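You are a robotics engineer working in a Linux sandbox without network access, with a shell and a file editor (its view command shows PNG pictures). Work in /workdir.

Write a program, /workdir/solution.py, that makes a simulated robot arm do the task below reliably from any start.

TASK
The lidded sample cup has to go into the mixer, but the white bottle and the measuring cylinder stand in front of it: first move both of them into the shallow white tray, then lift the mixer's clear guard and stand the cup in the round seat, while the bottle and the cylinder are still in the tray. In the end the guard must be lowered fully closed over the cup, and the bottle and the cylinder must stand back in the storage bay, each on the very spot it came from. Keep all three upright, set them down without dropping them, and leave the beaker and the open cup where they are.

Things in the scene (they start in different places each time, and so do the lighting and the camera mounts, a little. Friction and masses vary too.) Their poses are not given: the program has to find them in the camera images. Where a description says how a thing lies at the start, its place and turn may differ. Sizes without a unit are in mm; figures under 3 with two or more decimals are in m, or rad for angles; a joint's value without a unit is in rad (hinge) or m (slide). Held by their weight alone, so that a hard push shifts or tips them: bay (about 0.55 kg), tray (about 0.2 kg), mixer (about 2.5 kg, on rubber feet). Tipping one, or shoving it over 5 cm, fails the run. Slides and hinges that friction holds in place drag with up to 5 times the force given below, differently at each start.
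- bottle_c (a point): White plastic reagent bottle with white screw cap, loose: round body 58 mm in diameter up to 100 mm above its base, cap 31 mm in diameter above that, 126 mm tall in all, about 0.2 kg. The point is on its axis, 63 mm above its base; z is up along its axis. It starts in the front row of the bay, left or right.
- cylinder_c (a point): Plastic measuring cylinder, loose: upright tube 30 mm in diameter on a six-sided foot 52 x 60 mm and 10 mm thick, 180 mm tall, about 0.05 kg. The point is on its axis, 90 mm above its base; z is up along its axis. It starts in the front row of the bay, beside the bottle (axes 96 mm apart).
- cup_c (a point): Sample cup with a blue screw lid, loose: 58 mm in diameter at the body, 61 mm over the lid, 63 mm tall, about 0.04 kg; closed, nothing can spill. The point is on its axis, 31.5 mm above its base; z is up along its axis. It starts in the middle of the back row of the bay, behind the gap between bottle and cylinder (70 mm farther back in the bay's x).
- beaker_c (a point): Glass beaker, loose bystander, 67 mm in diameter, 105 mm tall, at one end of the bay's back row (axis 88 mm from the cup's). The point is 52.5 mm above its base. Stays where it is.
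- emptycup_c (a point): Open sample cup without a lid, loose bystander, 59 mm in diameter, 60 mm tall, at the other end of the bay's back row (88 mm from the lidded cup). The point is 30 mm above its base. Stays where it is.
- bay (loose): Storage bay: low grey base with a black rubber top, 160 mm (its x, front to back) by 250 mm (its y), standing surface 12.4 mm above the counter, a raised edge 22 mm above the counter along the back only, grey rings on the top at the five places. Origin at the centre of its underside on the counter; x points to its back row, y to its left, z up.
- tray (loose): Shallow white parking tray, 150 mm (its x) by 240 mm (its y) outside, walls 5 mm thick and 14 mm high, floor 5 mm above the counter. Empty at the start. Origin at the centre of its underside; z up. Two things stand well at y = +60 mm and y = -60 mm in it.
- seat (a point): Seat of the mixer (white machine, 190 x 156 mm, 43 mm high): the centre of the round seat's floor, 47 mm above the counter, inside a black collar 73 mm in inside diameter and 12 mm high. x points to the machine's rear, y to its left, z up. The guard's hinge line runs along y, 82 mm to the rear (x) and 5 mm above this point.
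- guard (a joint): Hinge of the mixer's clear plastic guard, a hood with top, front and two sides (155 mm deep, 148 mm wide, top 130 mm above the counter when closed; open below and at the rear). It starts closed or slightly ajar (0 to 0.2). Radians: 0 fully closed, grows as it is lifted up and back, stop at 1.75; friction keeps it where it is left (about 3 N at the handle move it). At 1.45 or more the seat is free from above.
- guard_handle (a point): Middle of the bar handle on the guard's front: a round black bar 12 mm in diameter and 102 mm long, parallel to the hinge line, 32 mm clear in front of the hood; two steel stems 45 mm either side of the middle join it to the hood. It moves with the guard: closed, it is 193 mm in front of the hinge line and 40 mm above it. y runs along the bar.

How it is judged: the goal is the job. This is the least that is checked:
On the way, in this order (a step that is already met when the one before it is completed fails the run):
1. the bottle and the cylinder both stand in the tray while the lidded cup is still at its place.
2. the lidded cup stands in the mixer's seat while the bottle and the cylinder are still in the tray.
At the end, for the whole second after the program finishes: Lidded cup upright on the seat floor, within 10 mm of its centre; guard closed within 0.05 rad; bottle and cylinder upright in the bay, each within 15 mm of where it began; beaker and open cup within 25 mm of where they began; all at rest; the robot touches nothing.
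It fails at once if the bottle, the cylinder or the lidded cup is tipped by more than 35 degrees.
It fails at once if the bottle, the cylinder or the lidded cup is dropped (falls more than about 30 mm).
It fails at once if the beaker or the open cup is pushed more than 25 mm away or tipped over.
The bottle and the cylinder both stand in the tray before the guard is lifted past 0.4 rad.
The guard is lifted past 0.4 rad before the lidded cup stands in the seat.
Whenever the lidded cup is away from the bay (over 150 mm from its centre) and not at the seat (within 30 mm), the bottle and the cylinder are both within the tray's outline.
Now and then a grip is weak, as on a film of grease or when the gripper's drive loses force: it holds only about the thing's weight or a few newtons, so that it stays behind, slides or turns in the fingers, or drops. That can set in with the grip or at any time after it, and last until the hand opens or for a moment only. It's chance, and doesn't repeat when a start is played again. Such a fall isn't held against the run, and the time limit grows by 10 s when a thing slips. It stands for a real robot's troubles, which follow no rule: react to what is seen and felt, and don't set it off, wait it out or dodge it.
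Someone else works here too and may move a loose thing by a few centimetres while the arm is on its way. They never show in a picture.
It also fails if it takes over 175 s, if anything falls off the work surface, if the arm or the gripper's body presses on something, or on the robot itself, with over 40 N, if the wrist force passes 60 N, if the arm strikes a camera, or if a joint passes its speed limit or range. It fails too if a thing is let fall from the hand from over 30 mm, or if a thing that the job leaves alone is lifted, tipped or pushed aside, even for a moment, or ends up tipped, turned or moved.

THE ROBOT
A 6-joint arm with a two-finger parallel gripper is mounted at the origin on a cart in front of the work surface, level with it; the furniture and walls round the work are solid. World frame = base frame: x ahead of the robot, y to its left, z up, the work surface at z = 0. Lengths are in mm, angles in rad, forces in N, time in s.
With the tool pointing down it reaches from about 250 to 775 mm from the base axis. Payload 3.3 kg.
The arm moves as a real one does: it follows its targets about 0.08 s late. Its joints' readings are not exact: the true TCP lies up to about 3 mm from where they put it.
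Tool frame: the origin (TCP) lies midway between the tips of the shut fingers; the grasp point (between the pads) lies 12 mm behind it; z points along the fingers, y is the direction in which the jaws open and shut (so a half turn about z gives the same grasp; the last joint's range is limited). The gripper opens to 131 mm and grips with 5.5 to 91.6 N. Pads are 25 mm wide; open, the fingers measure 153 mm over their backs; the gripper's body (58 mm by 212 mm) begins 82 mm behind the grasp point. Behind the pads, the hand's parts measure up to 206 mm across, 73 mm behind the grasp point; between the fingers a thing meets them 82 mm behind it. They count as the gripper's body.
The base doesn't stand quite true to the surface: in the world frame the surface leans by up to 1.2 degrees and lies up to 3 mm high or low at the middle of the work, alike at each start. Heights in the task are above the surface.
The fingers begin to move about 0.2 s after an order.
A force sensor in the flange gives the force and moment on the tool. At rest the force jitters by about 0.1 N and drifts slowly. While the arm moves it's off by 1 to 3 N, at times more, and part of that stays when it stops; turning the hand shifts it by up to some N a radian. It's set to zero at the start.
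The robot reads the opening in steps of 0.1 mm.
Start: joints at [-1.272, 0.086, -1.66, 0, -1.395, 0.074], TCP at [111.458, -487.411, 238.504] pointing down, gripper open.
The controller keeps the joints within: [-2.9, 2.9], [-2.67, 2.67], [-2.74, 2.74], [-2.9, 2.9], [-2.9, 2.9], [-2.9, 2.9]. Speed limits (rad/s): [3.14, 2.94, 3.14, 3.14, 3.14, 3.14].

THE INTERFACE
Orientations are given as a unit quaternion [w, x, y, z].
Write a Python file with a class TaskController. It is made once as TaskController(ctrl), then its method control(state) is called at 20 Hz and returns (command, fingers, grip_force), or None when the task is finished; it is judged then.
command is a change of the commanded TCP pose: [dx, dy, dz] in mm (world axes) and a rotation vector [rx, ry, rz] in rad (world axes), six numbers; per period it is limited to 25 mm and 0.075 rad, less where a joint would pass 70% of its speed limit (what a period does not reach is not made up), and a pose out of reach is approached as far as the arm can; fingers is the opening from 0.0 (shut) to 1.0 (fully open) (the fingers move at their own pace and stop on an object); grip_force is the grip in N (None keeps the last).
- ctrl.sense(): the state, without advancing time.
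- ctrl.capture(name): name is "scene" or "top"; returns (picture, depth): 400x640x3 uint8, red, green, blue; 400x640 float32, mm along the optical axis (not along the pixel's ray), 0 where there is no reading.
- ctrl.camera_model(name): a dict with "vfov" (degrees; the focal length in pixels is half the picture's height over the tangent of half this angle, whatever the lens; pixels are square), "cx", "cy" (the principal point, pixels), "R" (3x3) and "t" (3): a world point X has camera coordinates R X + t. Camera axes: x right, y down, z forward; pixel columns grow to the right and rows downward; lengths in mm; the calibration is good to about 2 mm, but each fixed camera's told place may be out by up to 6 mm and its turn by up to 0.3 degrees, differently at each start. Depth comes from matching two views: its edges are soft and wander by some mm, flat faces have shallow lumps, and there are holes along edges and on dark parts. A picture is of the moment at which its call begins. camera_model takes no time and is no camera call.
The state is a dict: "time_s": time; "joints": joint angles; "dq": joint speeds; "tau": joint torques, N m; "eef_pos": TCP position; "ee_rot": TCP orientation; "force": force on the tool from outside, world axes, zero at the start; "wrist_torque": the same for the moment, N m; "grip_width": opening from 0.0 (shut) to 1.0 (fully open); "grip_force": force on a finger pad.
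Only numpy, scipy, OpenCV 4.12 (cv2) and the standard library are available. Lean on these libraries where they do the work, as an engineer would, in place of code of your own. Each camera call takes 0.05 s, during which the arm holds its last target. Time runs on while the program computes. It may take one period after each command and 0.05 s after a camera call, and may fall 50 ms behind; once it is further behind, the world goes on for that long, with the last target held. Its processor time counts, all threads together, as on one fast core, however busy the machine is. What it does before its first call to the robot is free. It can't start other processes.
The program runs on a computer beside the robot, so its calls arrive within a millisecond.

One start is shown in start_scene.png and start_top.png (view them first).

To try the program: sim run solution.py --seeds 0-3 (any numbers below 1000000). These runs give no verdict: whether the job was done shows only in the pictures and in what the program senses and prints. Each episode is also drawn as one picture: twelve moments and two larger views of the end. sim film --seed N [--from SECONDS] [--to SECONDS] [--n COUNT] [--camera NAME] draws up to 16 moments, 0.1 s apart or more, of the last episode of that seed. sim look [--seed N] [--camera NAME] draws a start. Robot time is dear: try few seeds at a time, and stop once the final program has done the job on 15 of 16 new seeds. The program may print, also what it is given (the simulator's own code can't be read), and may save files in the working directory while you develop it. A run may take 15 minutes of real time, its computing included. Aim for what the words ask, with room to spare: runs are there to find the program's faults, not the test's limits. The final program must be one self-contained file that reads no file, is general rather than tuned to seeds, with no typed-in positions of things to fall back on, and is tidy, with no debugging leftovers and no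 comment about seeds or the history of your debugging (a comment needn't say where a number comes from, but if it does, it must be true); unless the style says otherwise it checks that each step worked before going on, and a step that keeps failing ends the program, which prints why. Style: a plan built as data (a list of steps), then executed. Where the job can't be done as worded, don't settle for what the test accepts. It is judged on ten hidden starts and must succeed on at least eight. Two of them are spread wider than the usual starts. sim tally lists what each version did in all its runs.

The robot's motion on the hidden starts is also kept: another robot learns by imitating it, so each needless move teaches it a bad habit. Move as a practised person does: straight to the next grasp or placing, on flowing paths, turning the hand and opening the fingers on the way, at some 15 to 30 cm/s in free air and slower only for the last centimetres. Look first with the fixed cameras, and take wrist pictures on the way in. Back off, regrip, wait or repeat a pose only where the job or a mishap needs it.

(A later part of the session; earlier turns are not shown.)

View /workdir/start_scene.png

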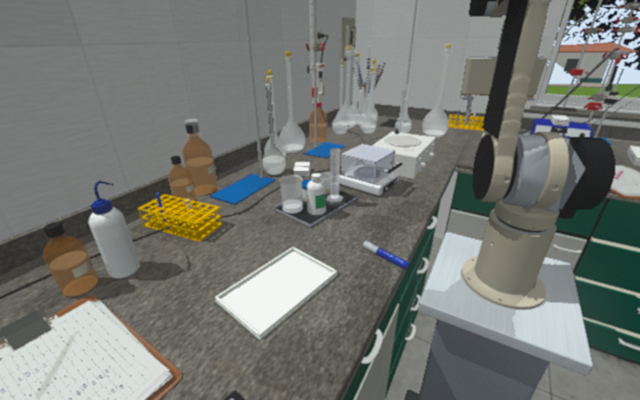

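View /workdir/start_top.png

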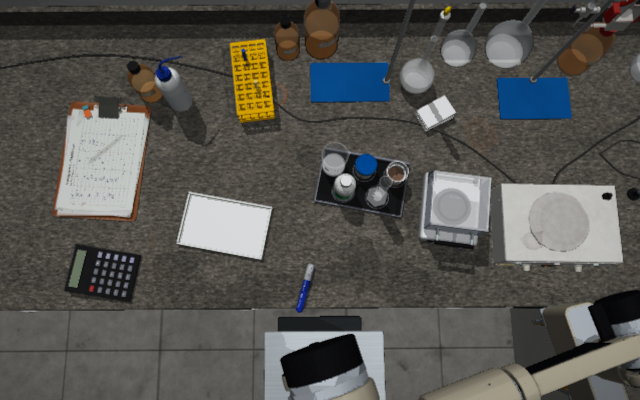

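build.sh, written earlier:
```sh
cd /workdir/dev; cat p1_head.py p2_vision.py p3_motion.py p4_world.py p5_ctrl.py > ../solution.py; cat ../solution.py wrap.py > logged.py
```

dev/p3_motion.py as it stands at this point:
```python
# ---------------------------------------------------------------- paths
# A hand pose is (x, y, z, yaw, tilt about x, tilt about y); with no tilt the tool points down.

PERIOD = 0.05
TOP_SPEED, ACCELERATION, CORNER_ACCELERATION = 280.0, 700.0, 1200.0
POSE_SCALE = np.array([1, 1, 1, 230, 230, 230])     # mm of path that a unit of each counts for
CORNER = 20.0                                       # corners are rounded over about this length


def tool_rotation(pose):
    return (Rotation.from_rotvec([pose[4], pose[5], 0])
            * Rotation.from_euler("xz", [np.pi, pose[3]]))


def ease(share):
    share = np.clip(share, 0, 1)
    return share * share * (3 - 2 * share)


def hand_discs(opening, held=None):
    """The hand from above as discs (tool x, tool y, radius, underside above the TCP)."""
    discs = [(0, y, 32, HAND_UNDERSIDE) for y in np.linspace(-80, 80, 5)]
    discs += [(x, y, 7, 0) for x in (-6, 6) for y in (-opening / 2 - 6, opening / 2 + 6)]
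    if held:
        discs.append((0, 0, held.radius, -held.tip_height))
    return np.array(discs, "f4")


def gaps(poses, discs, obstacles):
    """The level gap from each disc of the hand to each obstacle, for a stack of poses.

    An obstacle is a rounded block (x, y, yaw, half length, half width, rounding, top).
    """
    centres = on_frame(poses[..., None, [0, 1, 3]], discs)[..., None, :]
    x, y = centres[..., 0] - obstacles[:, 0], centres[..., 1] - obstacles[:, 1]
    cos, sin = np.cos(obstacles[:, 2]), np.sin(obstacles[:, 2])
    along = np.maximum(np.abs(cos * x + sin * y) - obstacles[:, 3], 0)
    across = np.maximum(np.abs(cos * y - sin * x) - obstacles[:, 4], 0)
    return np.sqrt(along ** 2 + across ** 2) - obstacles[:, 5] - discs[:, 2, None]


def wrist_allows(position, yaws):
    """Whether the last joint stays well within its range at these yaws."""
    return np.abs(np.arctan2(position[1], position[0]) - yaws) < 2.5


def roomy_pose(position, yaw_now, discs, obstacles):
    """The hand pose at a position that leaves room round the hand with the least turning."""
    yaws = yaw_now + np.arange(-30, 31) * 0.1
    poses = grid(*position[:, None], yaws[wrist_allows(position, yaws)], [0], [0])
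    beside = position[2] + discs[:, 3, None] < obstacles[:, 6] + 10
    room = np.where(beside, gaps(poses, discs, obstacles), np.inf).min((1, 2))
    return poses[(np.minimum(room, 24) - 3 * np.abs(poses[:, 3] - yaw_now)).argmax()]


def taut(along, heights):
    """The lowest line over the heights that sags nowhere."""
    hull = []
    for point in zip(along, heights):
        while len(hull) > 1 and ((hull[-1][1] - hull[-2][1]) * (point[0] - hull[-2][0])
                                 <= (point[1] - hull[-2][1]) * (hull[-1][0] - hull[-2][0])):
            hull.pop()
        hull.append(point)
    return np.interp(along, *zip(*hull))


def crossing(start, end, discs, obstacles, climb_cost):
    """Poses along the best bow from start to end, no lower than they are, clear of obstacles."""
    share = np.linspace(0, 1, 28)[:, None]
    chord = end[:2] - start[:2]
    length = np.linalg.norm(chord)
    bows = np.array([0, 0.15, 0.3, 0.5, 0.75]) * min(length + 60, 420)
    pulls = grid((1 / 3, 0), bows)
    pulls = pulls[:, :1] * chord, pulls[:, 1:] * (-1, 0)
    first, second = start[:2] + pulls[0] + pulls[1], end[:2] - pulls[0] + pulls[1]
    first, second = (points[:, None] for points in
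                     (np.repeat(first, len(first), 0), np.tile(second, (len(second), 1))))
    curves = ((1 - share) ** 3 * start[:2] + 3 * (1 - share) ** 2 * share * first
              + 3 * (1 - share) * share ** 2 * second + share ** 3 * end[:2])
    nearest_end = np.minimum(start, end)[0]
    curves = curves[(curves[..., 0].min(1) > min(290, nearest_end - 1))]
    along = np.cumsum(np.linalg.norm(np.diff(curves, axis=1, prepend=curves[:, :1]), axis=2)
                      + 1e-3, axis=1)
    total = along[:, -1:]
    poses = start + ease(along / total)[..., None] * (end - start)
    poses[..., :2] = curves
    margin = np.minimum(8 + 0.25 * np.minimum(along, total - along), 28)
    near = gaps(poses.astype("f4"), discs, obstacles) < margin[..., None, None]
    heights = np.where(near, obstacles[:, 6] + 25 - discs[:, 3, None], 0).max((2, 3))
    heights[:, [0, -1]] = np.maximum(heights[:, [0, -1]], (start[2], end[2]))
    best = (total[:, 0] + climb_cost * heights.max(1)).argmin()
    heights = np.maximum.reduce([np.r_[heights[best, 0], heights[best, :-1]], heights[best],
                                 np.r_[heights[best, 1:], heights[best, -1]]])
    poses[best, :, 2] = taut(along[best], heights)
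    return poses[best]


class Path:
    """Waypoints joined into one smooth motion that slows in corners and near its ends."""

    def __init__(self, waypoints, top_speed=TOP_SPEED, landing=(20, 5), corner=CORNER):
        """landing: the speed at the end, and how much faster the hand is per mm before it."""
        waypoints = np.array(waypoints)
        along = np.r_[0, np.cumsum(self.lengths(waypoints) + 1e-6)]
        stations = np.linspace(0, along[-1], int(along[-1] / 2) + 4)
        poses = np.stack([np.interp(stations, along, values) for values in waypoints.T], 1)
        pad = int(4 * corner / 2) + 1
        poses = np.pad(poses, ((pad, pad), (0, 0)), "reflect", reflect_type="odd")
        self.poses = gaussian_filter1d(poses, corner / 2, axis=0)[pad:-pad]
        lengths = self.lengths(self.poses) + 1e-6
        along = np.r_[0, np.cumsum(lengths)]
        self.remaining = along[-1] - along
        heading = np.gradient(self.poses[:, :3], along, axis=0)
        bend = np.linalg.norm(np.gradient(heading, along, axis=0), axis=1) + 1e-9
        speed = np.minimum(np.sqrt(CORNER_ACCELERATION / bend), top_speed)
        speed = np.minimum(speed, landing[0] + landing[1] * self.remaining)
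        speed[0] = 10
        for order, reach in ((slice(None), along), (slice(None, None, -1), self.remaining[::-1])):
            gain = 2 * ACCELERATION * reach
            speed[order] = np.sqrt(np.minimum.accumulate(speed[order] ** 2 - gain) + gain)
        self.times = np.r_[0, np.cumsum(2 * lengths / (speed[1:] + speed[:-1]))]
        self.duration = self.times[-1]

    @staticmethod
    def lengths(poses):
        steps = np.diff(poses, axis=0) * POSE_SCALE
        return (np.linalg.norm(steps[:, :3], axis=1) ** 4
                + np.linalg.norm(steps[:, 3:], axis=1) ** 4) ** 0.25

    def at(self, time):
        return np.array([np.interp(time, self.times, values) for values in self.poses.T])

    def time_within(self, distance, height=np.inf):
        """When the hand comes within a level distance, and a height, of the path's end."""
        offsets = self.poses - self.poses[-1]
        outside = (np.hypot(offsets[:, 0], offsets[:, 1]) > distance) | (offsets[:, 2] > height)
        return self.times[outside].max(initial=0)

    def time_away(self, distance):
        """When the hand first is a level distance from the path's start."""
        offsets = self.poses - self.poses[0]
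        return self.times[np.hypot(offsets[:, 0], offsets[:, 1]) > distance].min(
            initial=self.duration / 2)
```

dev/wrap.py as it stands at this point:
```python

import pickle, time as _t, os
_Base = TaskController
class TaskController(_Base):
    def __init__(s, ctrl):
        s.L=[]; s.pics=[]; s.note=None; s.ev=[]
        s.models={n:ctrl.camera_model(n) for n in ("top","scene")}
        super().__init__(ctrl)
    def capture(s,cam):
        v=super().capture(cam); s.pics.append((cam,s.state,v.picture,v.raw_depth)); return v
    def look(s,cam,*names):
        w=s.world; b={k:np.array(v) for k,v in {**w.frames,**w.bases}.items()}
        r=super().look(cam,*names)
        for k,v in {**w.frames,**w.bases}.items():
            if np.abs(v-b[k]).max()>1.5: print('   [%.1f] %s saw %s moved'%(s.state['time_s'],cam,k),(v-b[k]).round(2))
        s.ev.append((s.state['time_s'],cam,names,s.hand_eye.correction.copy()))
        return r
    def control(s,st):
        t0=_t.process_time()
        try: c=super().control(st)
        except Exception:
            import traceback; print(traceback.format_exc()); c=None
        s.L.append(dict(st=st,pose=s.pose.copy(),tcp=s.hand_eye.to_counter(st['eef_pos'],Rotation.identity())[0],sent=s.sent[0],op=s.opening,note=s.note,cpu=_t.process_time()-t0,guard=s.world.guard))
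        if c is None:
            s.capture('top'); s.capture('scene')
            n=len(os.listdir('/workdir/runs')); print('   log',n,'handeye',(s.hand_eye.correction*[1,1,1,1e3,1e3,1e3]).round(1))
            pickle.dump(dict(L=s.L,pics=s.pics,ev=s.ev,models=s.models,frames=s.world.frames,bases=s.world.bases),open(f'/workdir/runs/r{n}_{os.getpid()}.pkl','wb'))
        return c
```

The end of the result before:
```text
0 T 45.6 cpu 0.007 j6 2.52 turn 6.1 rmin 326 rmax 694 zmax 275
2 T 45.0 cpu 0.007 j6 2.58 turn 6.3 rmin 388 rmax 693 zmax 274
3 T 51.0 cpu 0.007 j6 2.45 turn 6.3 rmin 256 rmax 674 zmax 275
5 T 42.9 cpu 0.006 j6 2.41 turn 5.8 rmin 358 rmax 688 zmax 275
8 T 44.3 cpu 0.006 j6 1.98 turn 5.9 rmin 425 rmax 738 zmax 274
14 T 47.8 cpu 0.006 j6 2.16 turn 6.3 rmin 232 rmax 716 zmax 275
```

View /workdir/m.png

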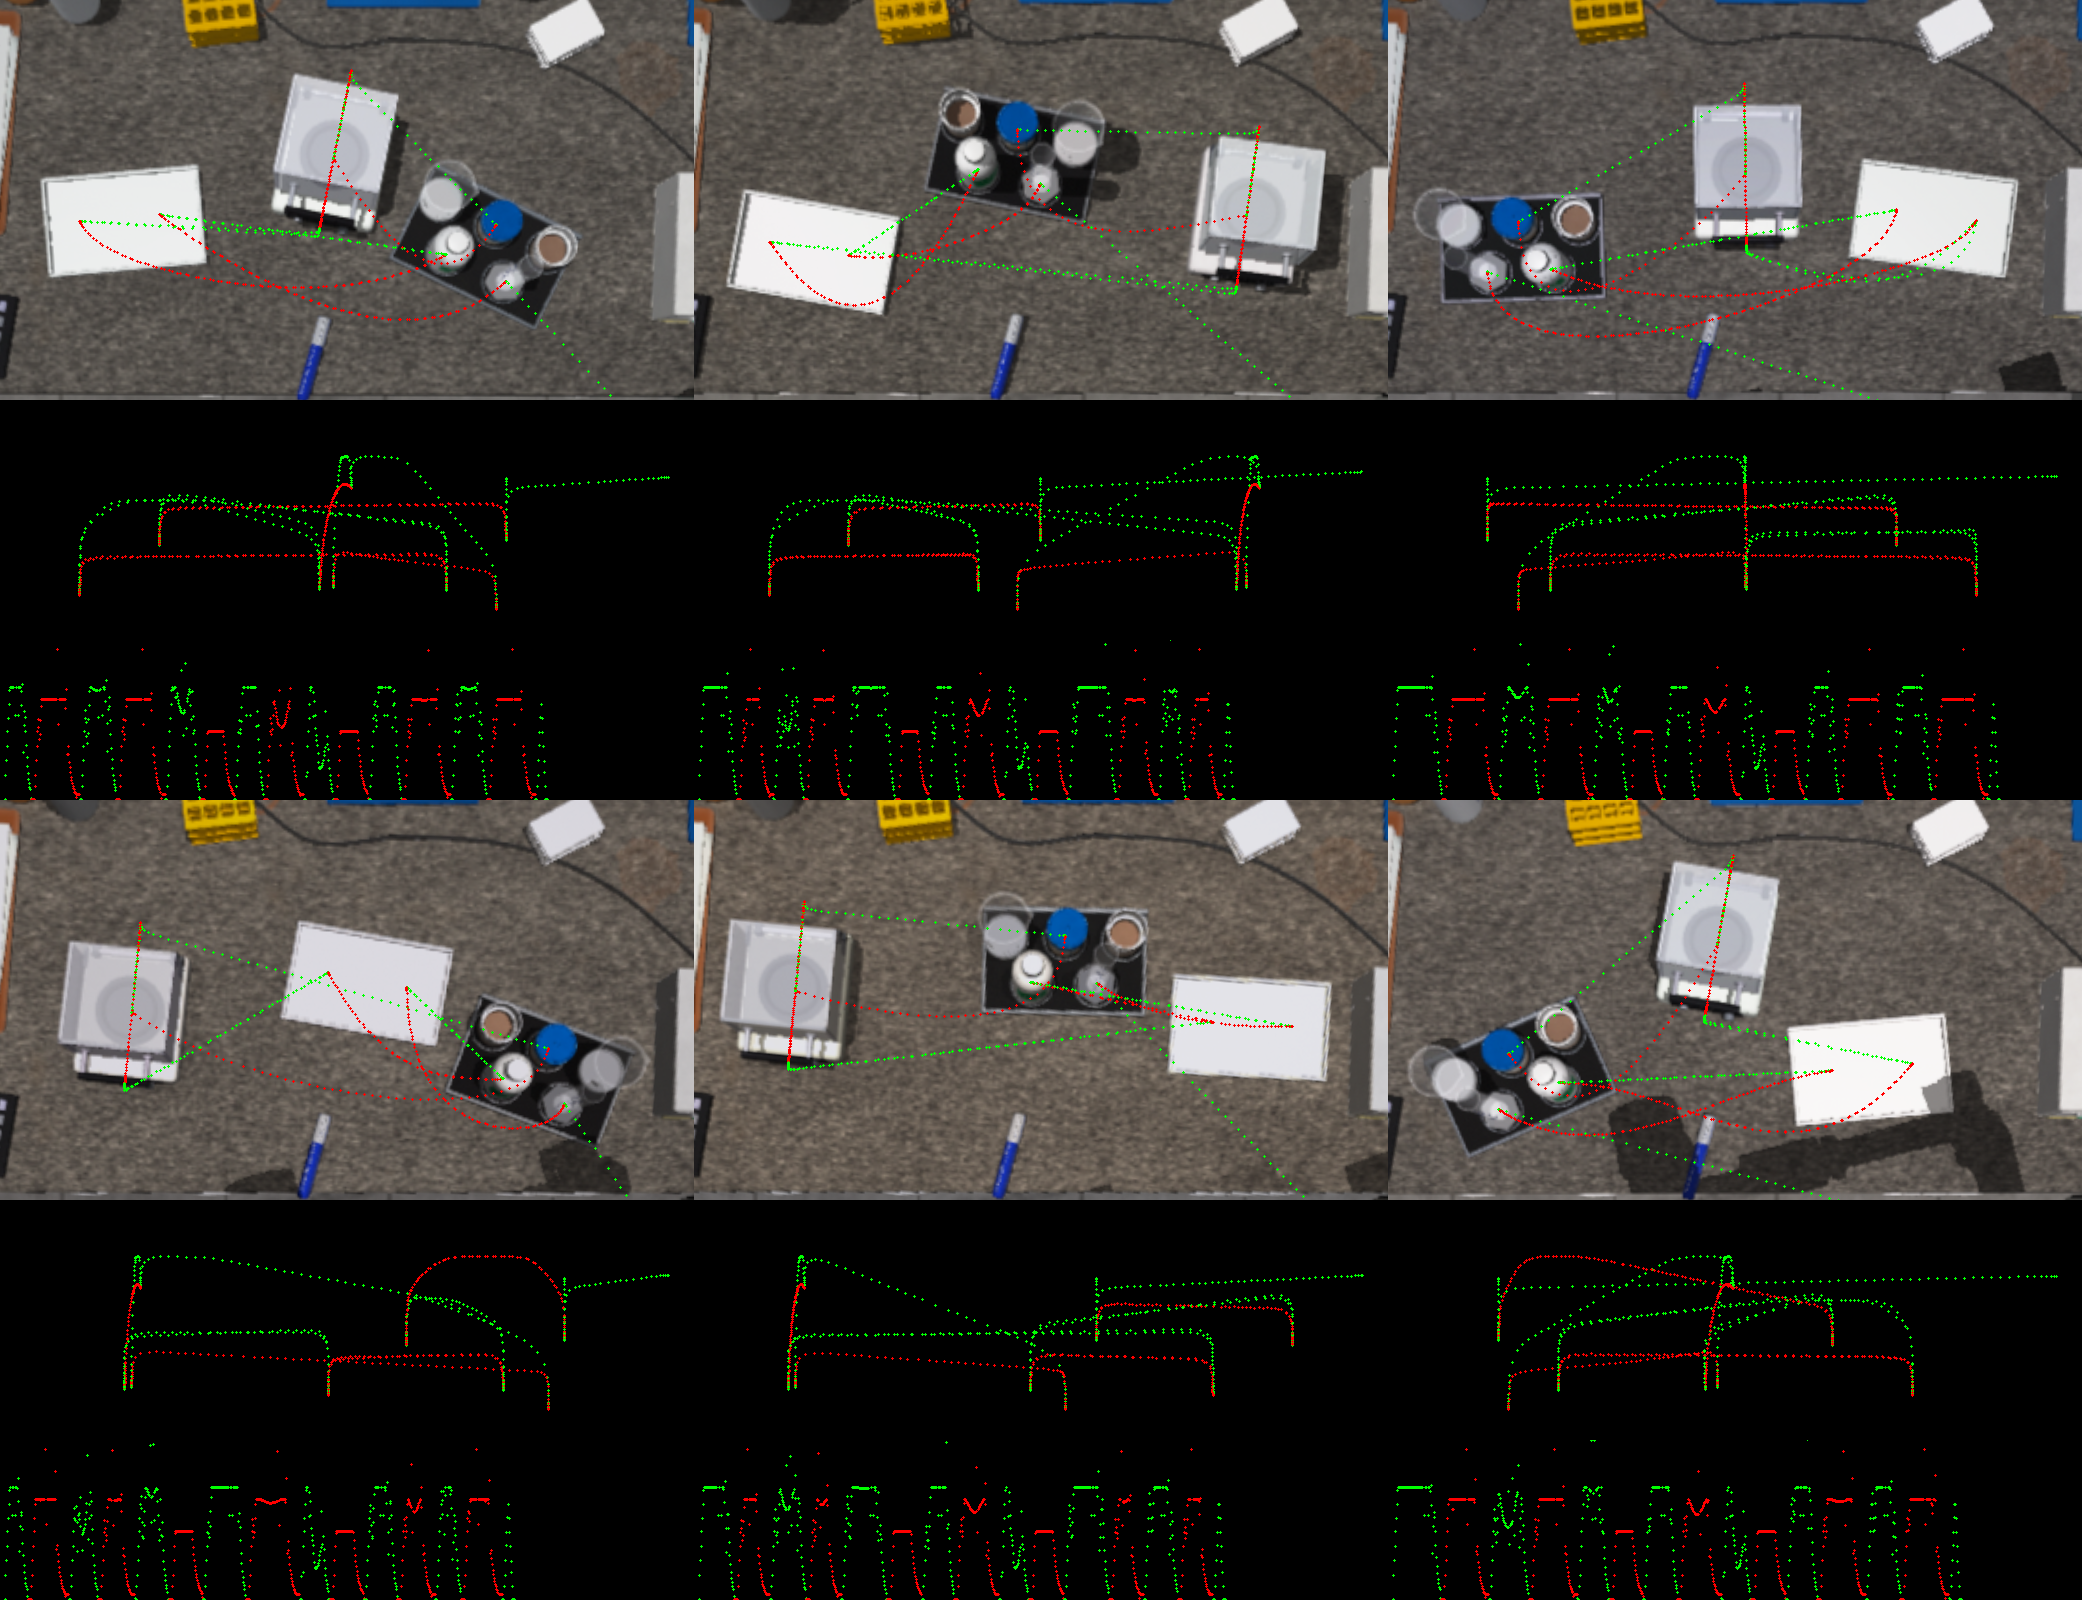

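```bash
cd /workdir/dev; python3 - <<'E'
t=open('p3_motion.py').read()
t=t.replace("np.array([0, 0.15, 0.3, 0.5, 0.75]) * min(length + 60, 420)","np.array([0, 0.15, 0.3, 0.5, 0.75, -0.45]) * min(length + 100, 450)")
t=t.replace("grid((1 / 3, 0), bows)","grid((1 / 3, 0.1, -0.1), bows)")
t=t.replace('''    nearest_end = np.minimum(start, end)[0]
    curves = curves[(curves[..., 0].min(1) > min(290, nearest_end - 1))]
''','''    ahead, reach = curves[..., 0], np.linalg.norm(curves, axis=2)
    trespass = (np.maximum(min(290, start[0], end[0]) - ahead.min(1), 0)
                + np.maximum(min(320, *reach[0, [0, -1]]) - reach.min(1), 0)
                + np.maximum(ahead.max(1) - max(start[0], end[0]) - 40, 0))
    curves = curves[trespass < trespass.min() + 1]
''')
open('p3_motion.py','w').write(t)
E
sh build.sh; OMP_NUM_THREADS=1 python3 fake.py $(seq 0 23); cd ..; sim run dev/logged.py --seeds 0
```

```text
0 T 45.6 cpu 0.021 j6 2.52 turn 6.1 rmin 340 rmax 694 zmax 275
1 T 50.6 cpu 0.018 j6 1.97 turn 6.1 rmin 354 rmax 747 zmax 275
2 T 44.5 cpu 0.020 j6 2.54 turn 6.3 rmin 388 rmax 693 zmax 274
3 T 51.0 cpu 0.017 j6 2.45 turn 6.3 rmin 320 rmax 674 zmax 275
4 T 45.4 cpu 0.020 j6 2.40 turn 6.0 rmin 352 rmax 642 zmax 274
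5 T 43.1 cpu 0.021 j6 2.41 turn 5.8 rmin 357 rmax 688 zmax 280
6 T 42.5 cpu 0.020 j6 2.47 turn 5.7 rmin 376 rmax 676 zmax 275
7 T 46.0 cpu 0.020 j6 1.89 turn 5.8 rmin 347 rmax 744 zmax 274
8 T 44.4 cpu 0.021 j6 1.98 turn 5.9 rmin 425 rmax 738 zmax 274
9 T 47.1 cpu 0.022 j6 2.44 turn 6.9 rmin 367 rmax 737 zmax 275
10 T 46.1 cpu 0.019 j6 2.48 turn 6.3 rmin 343 rmax 749 zmax 275
11 T 43.8 cpu 0.020 j6 2.45 turn 5.4 rmin 413 rmax 743 zmax 274
12 T 46.0 cpu 0.019 j6 2.47 turn 6.2 rmin 340 rmax 757 zmax 275
13 T 47.6 cpu 0.018 j6 2.25 turn 7.4 rmin 336 rmax 699 zmax 275
14 T 48.3 cpu 0.018 j6 2.16 turn 6.3 rmin 318 rmax 716 zmax 275
15 T 45.4 cpu 0.018 j6 2.32 turn 4.5 rmin 350 rmax 645 zmax 274
16 T 46.4 cpu 0.021 j6 1.96 turn 4.7 rmin 414 rmax 755 zmax 274
17 T 44.2 cpu 0.020 j6 2.37 turn 5.3 rmin 348 rmax 643 zmax 274
18 T 44.5 cpu 0.018 j6 2.37 turn 6.0 rmin 419 rmax 670 zmax 274
19 T 48.6 cpu 0.018 j6 2.12 turn 5.6 rmin 354 rmax 758 zmax 275
20 T 44.4 cpu 0.021 j6 2.16 turn 6.5 rmin 398 rmax 735 zmax 274
21 T 44.2 cpu 0.021 j6 2.29 turn 5.0 rmin 427 rmax 708 zmax 275
22 T 44.2 cpu 0.017 j6 2.42 turn 6.0 rmin 447 rmax 717 zmax 274
23 T 42.5 cpu 0.022 j6 2.46 turn 5.8 rmin 353 rmax 681 zmax 274
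seed 0: stopped at 47.75 s: the program stopped with an error, or used up its computing time (47.75 s, 0.1 s of it while the program computed)
  peaks (forces smoothed over 0.04 s; joint_speed as a share of its limit): {'wrist_N': 21.47, 'joint_speed': 0.52}
  printed:
    Traceback (most recent call last):
      File "/workdir/dev/logged.py", line 1032, in control
        pickle.dump(dict(L=s.L,pics=s.pics,ev=s.ev,models=s.models,frames=s.world.frames,bases=s.world.bases),open(f'/workdir/runs/r{n}_{os.getpid()}.pkl','wb'))
        ~~~~~~~~~~~^^^^^^^^^^^^^^^^^^^^^^^^^^^^^^^^^^^^^^^^^^^^^^^^^^^^^^^^^^^^^^^^^^^^^^^^^^^^^^^^^^^^^^^^^^^^^^^^^^^^^^^^^^^^^^^^^^^^^^^^^^^^^^^^^^^^^^^^^^^^^^
    OSError: [Errno 27] File too large
       log 0 handeye [ 0.9 -0.3 -1.7  0.3 -1.4 -0.1]
seed 0 drawn, picture: /workdir/pics/film_28_0.png
1 run
```

View /workdir/pics/film_28_0.png

```bash
cd /workdir; ls -la runs; wc -l solution.py; df -h /workdir | tail -1
```

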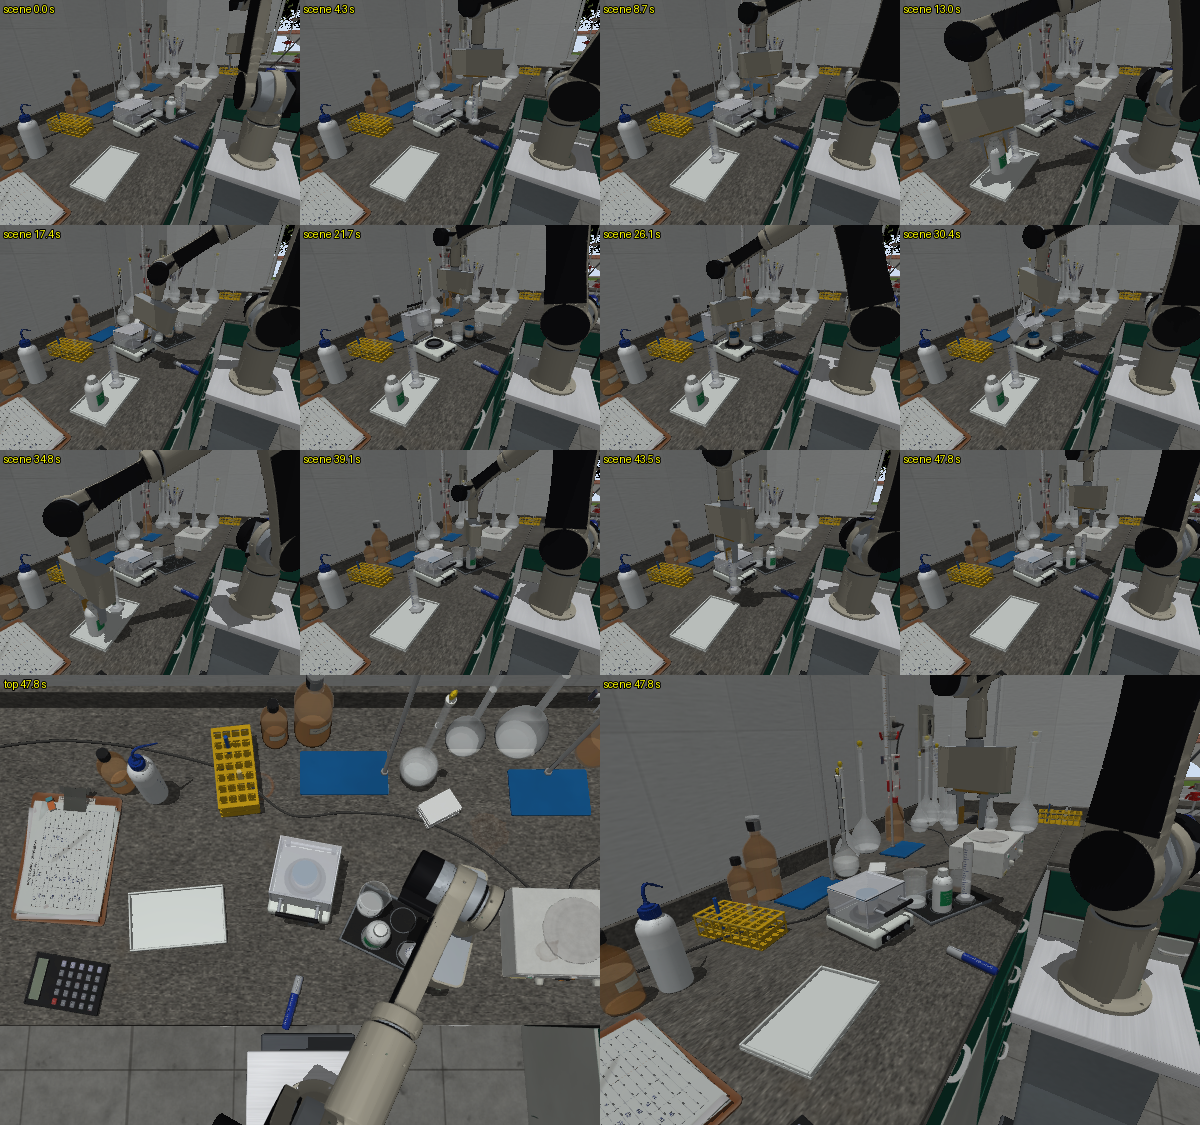

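```text
total 65544
drwxr-xr-x 2 agent agent     4096 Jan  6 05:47 .
drwxr-xr-x 6 agent agent     4096 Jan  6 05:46 ..
-rw-r--r-- 1 agent agent 67108864 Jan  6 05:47 r0_1492.pkl
1005 solution.py
/dev/vda        252G  2.8G   79G   4% /
```

```bash
cd /workdir; rm runs/*; python3 - <<'E'
t=open('dev/wrap.py').read()
t=t.replace("pics=s.pics,","pics=[(a,b,cv2.imencode('.jpg',c,[1,98,cv2.IMWRITE_JPEG_SAMPLING_FACTOR,0x111111])[1],cv2.imencode('.png',(d*2).clip(0,65000).astype('u2'))[1]) for a,b,c,d in s.pics],")
t=t.replace("n=len(os.listdir('/workdir/runs'));","n='%04d'%(int.from_bytes(os.urandom(2))%10000);").replace("r{n}_{os.getpid()}","r{n}")
open('dev/wrap.py','w').write(t)
E
sh dev/build.sh; sim run dev/logged.py --seeds 1-4
```

```text
seed 1: ran (54.58 s, 0.43 s of it while the program computed)
  peaks (forces smoothed over 0.04 s; joint_speed as a share of its limit): {'wrist_N': 17.63, 'joint_speed': 0.38}
  printed:
       log 4179 handeye [-1.3 -3.3  3.1  0.2  0.6 -1.1]
seed 2: ran (49.33 s, 0.47 s of it while the program computed)
  peaks (forces smoothed over 0.04 s; joint_speed as a share of its limit): {'wrist_N': 15.82, 'joint_speed': 0.55}; upsets: ['tray was moved 19 mm at 5.6 s']
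  printed:
       [7.6] top saw bottle moved [-5.44 -2.56  0.  ]
       [8.7] scene saw bottle moved [5.82 2.75 0.  ]
       [11.2] top saw tray moved [ 1.631e+01 -8.890e+00 -1.000e-02]
       [11.2] top saw cylinder moved [15.54 -8.75  0.  ]
       [36.0] scene saw bottle moved [-18.52  12.52   0.  ]
       [42.1] scene saw cylinder moved [-15.48   9.88   0.  ]
       log 1261 handeye [-0.9 -2.9  2.9 -1.7 -0.5 -1.4]
seed 3: ran (54.78 s, 0.42 s of it while the program computed)
  peaks (forces smoothed over 0.04 s; joint_speed as a share of its limit): {'wrist_N': 17.17, 'joint_speed': 0.38}; upsets: ['tray was moved 25 mm at 7.8 s']
  printed:
       [9.4] top saw tray moved [-12.21  21.64   0.  ]
       [9.4] top saw cylinder moved [-12.28  21.65   0.  ]
       [46.0] scene saw cylinder moved [ 13.6  -24.86   0.  ]
       log 2036 handeye [-2.3 -0.8 -0.7  1.2 -0.6 -2.3]
seed 4: ran (49.28 s, 0.38 s of it while the program computed)
  peaks (forces smoothed over 0.04 s; joint_speed as a share of its limit): {'wrist_N': 17.53, 'joint_speed': 0.6}
  printed:
       log 0472 handeye [ 2.3 -1.6  1.4  1.  -0.8 -1. ]
seed 1 drawn, picture: /workdir/pics/film_32_1.png
seed 2 drawn, picture: /workdir/pics/film_32_2.png
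seed 3 drawn, picture: /workdir/pics/film_32_3.png
seed 4 drawn, picture: /workdir/pics/film_32_4.png
4 run
```

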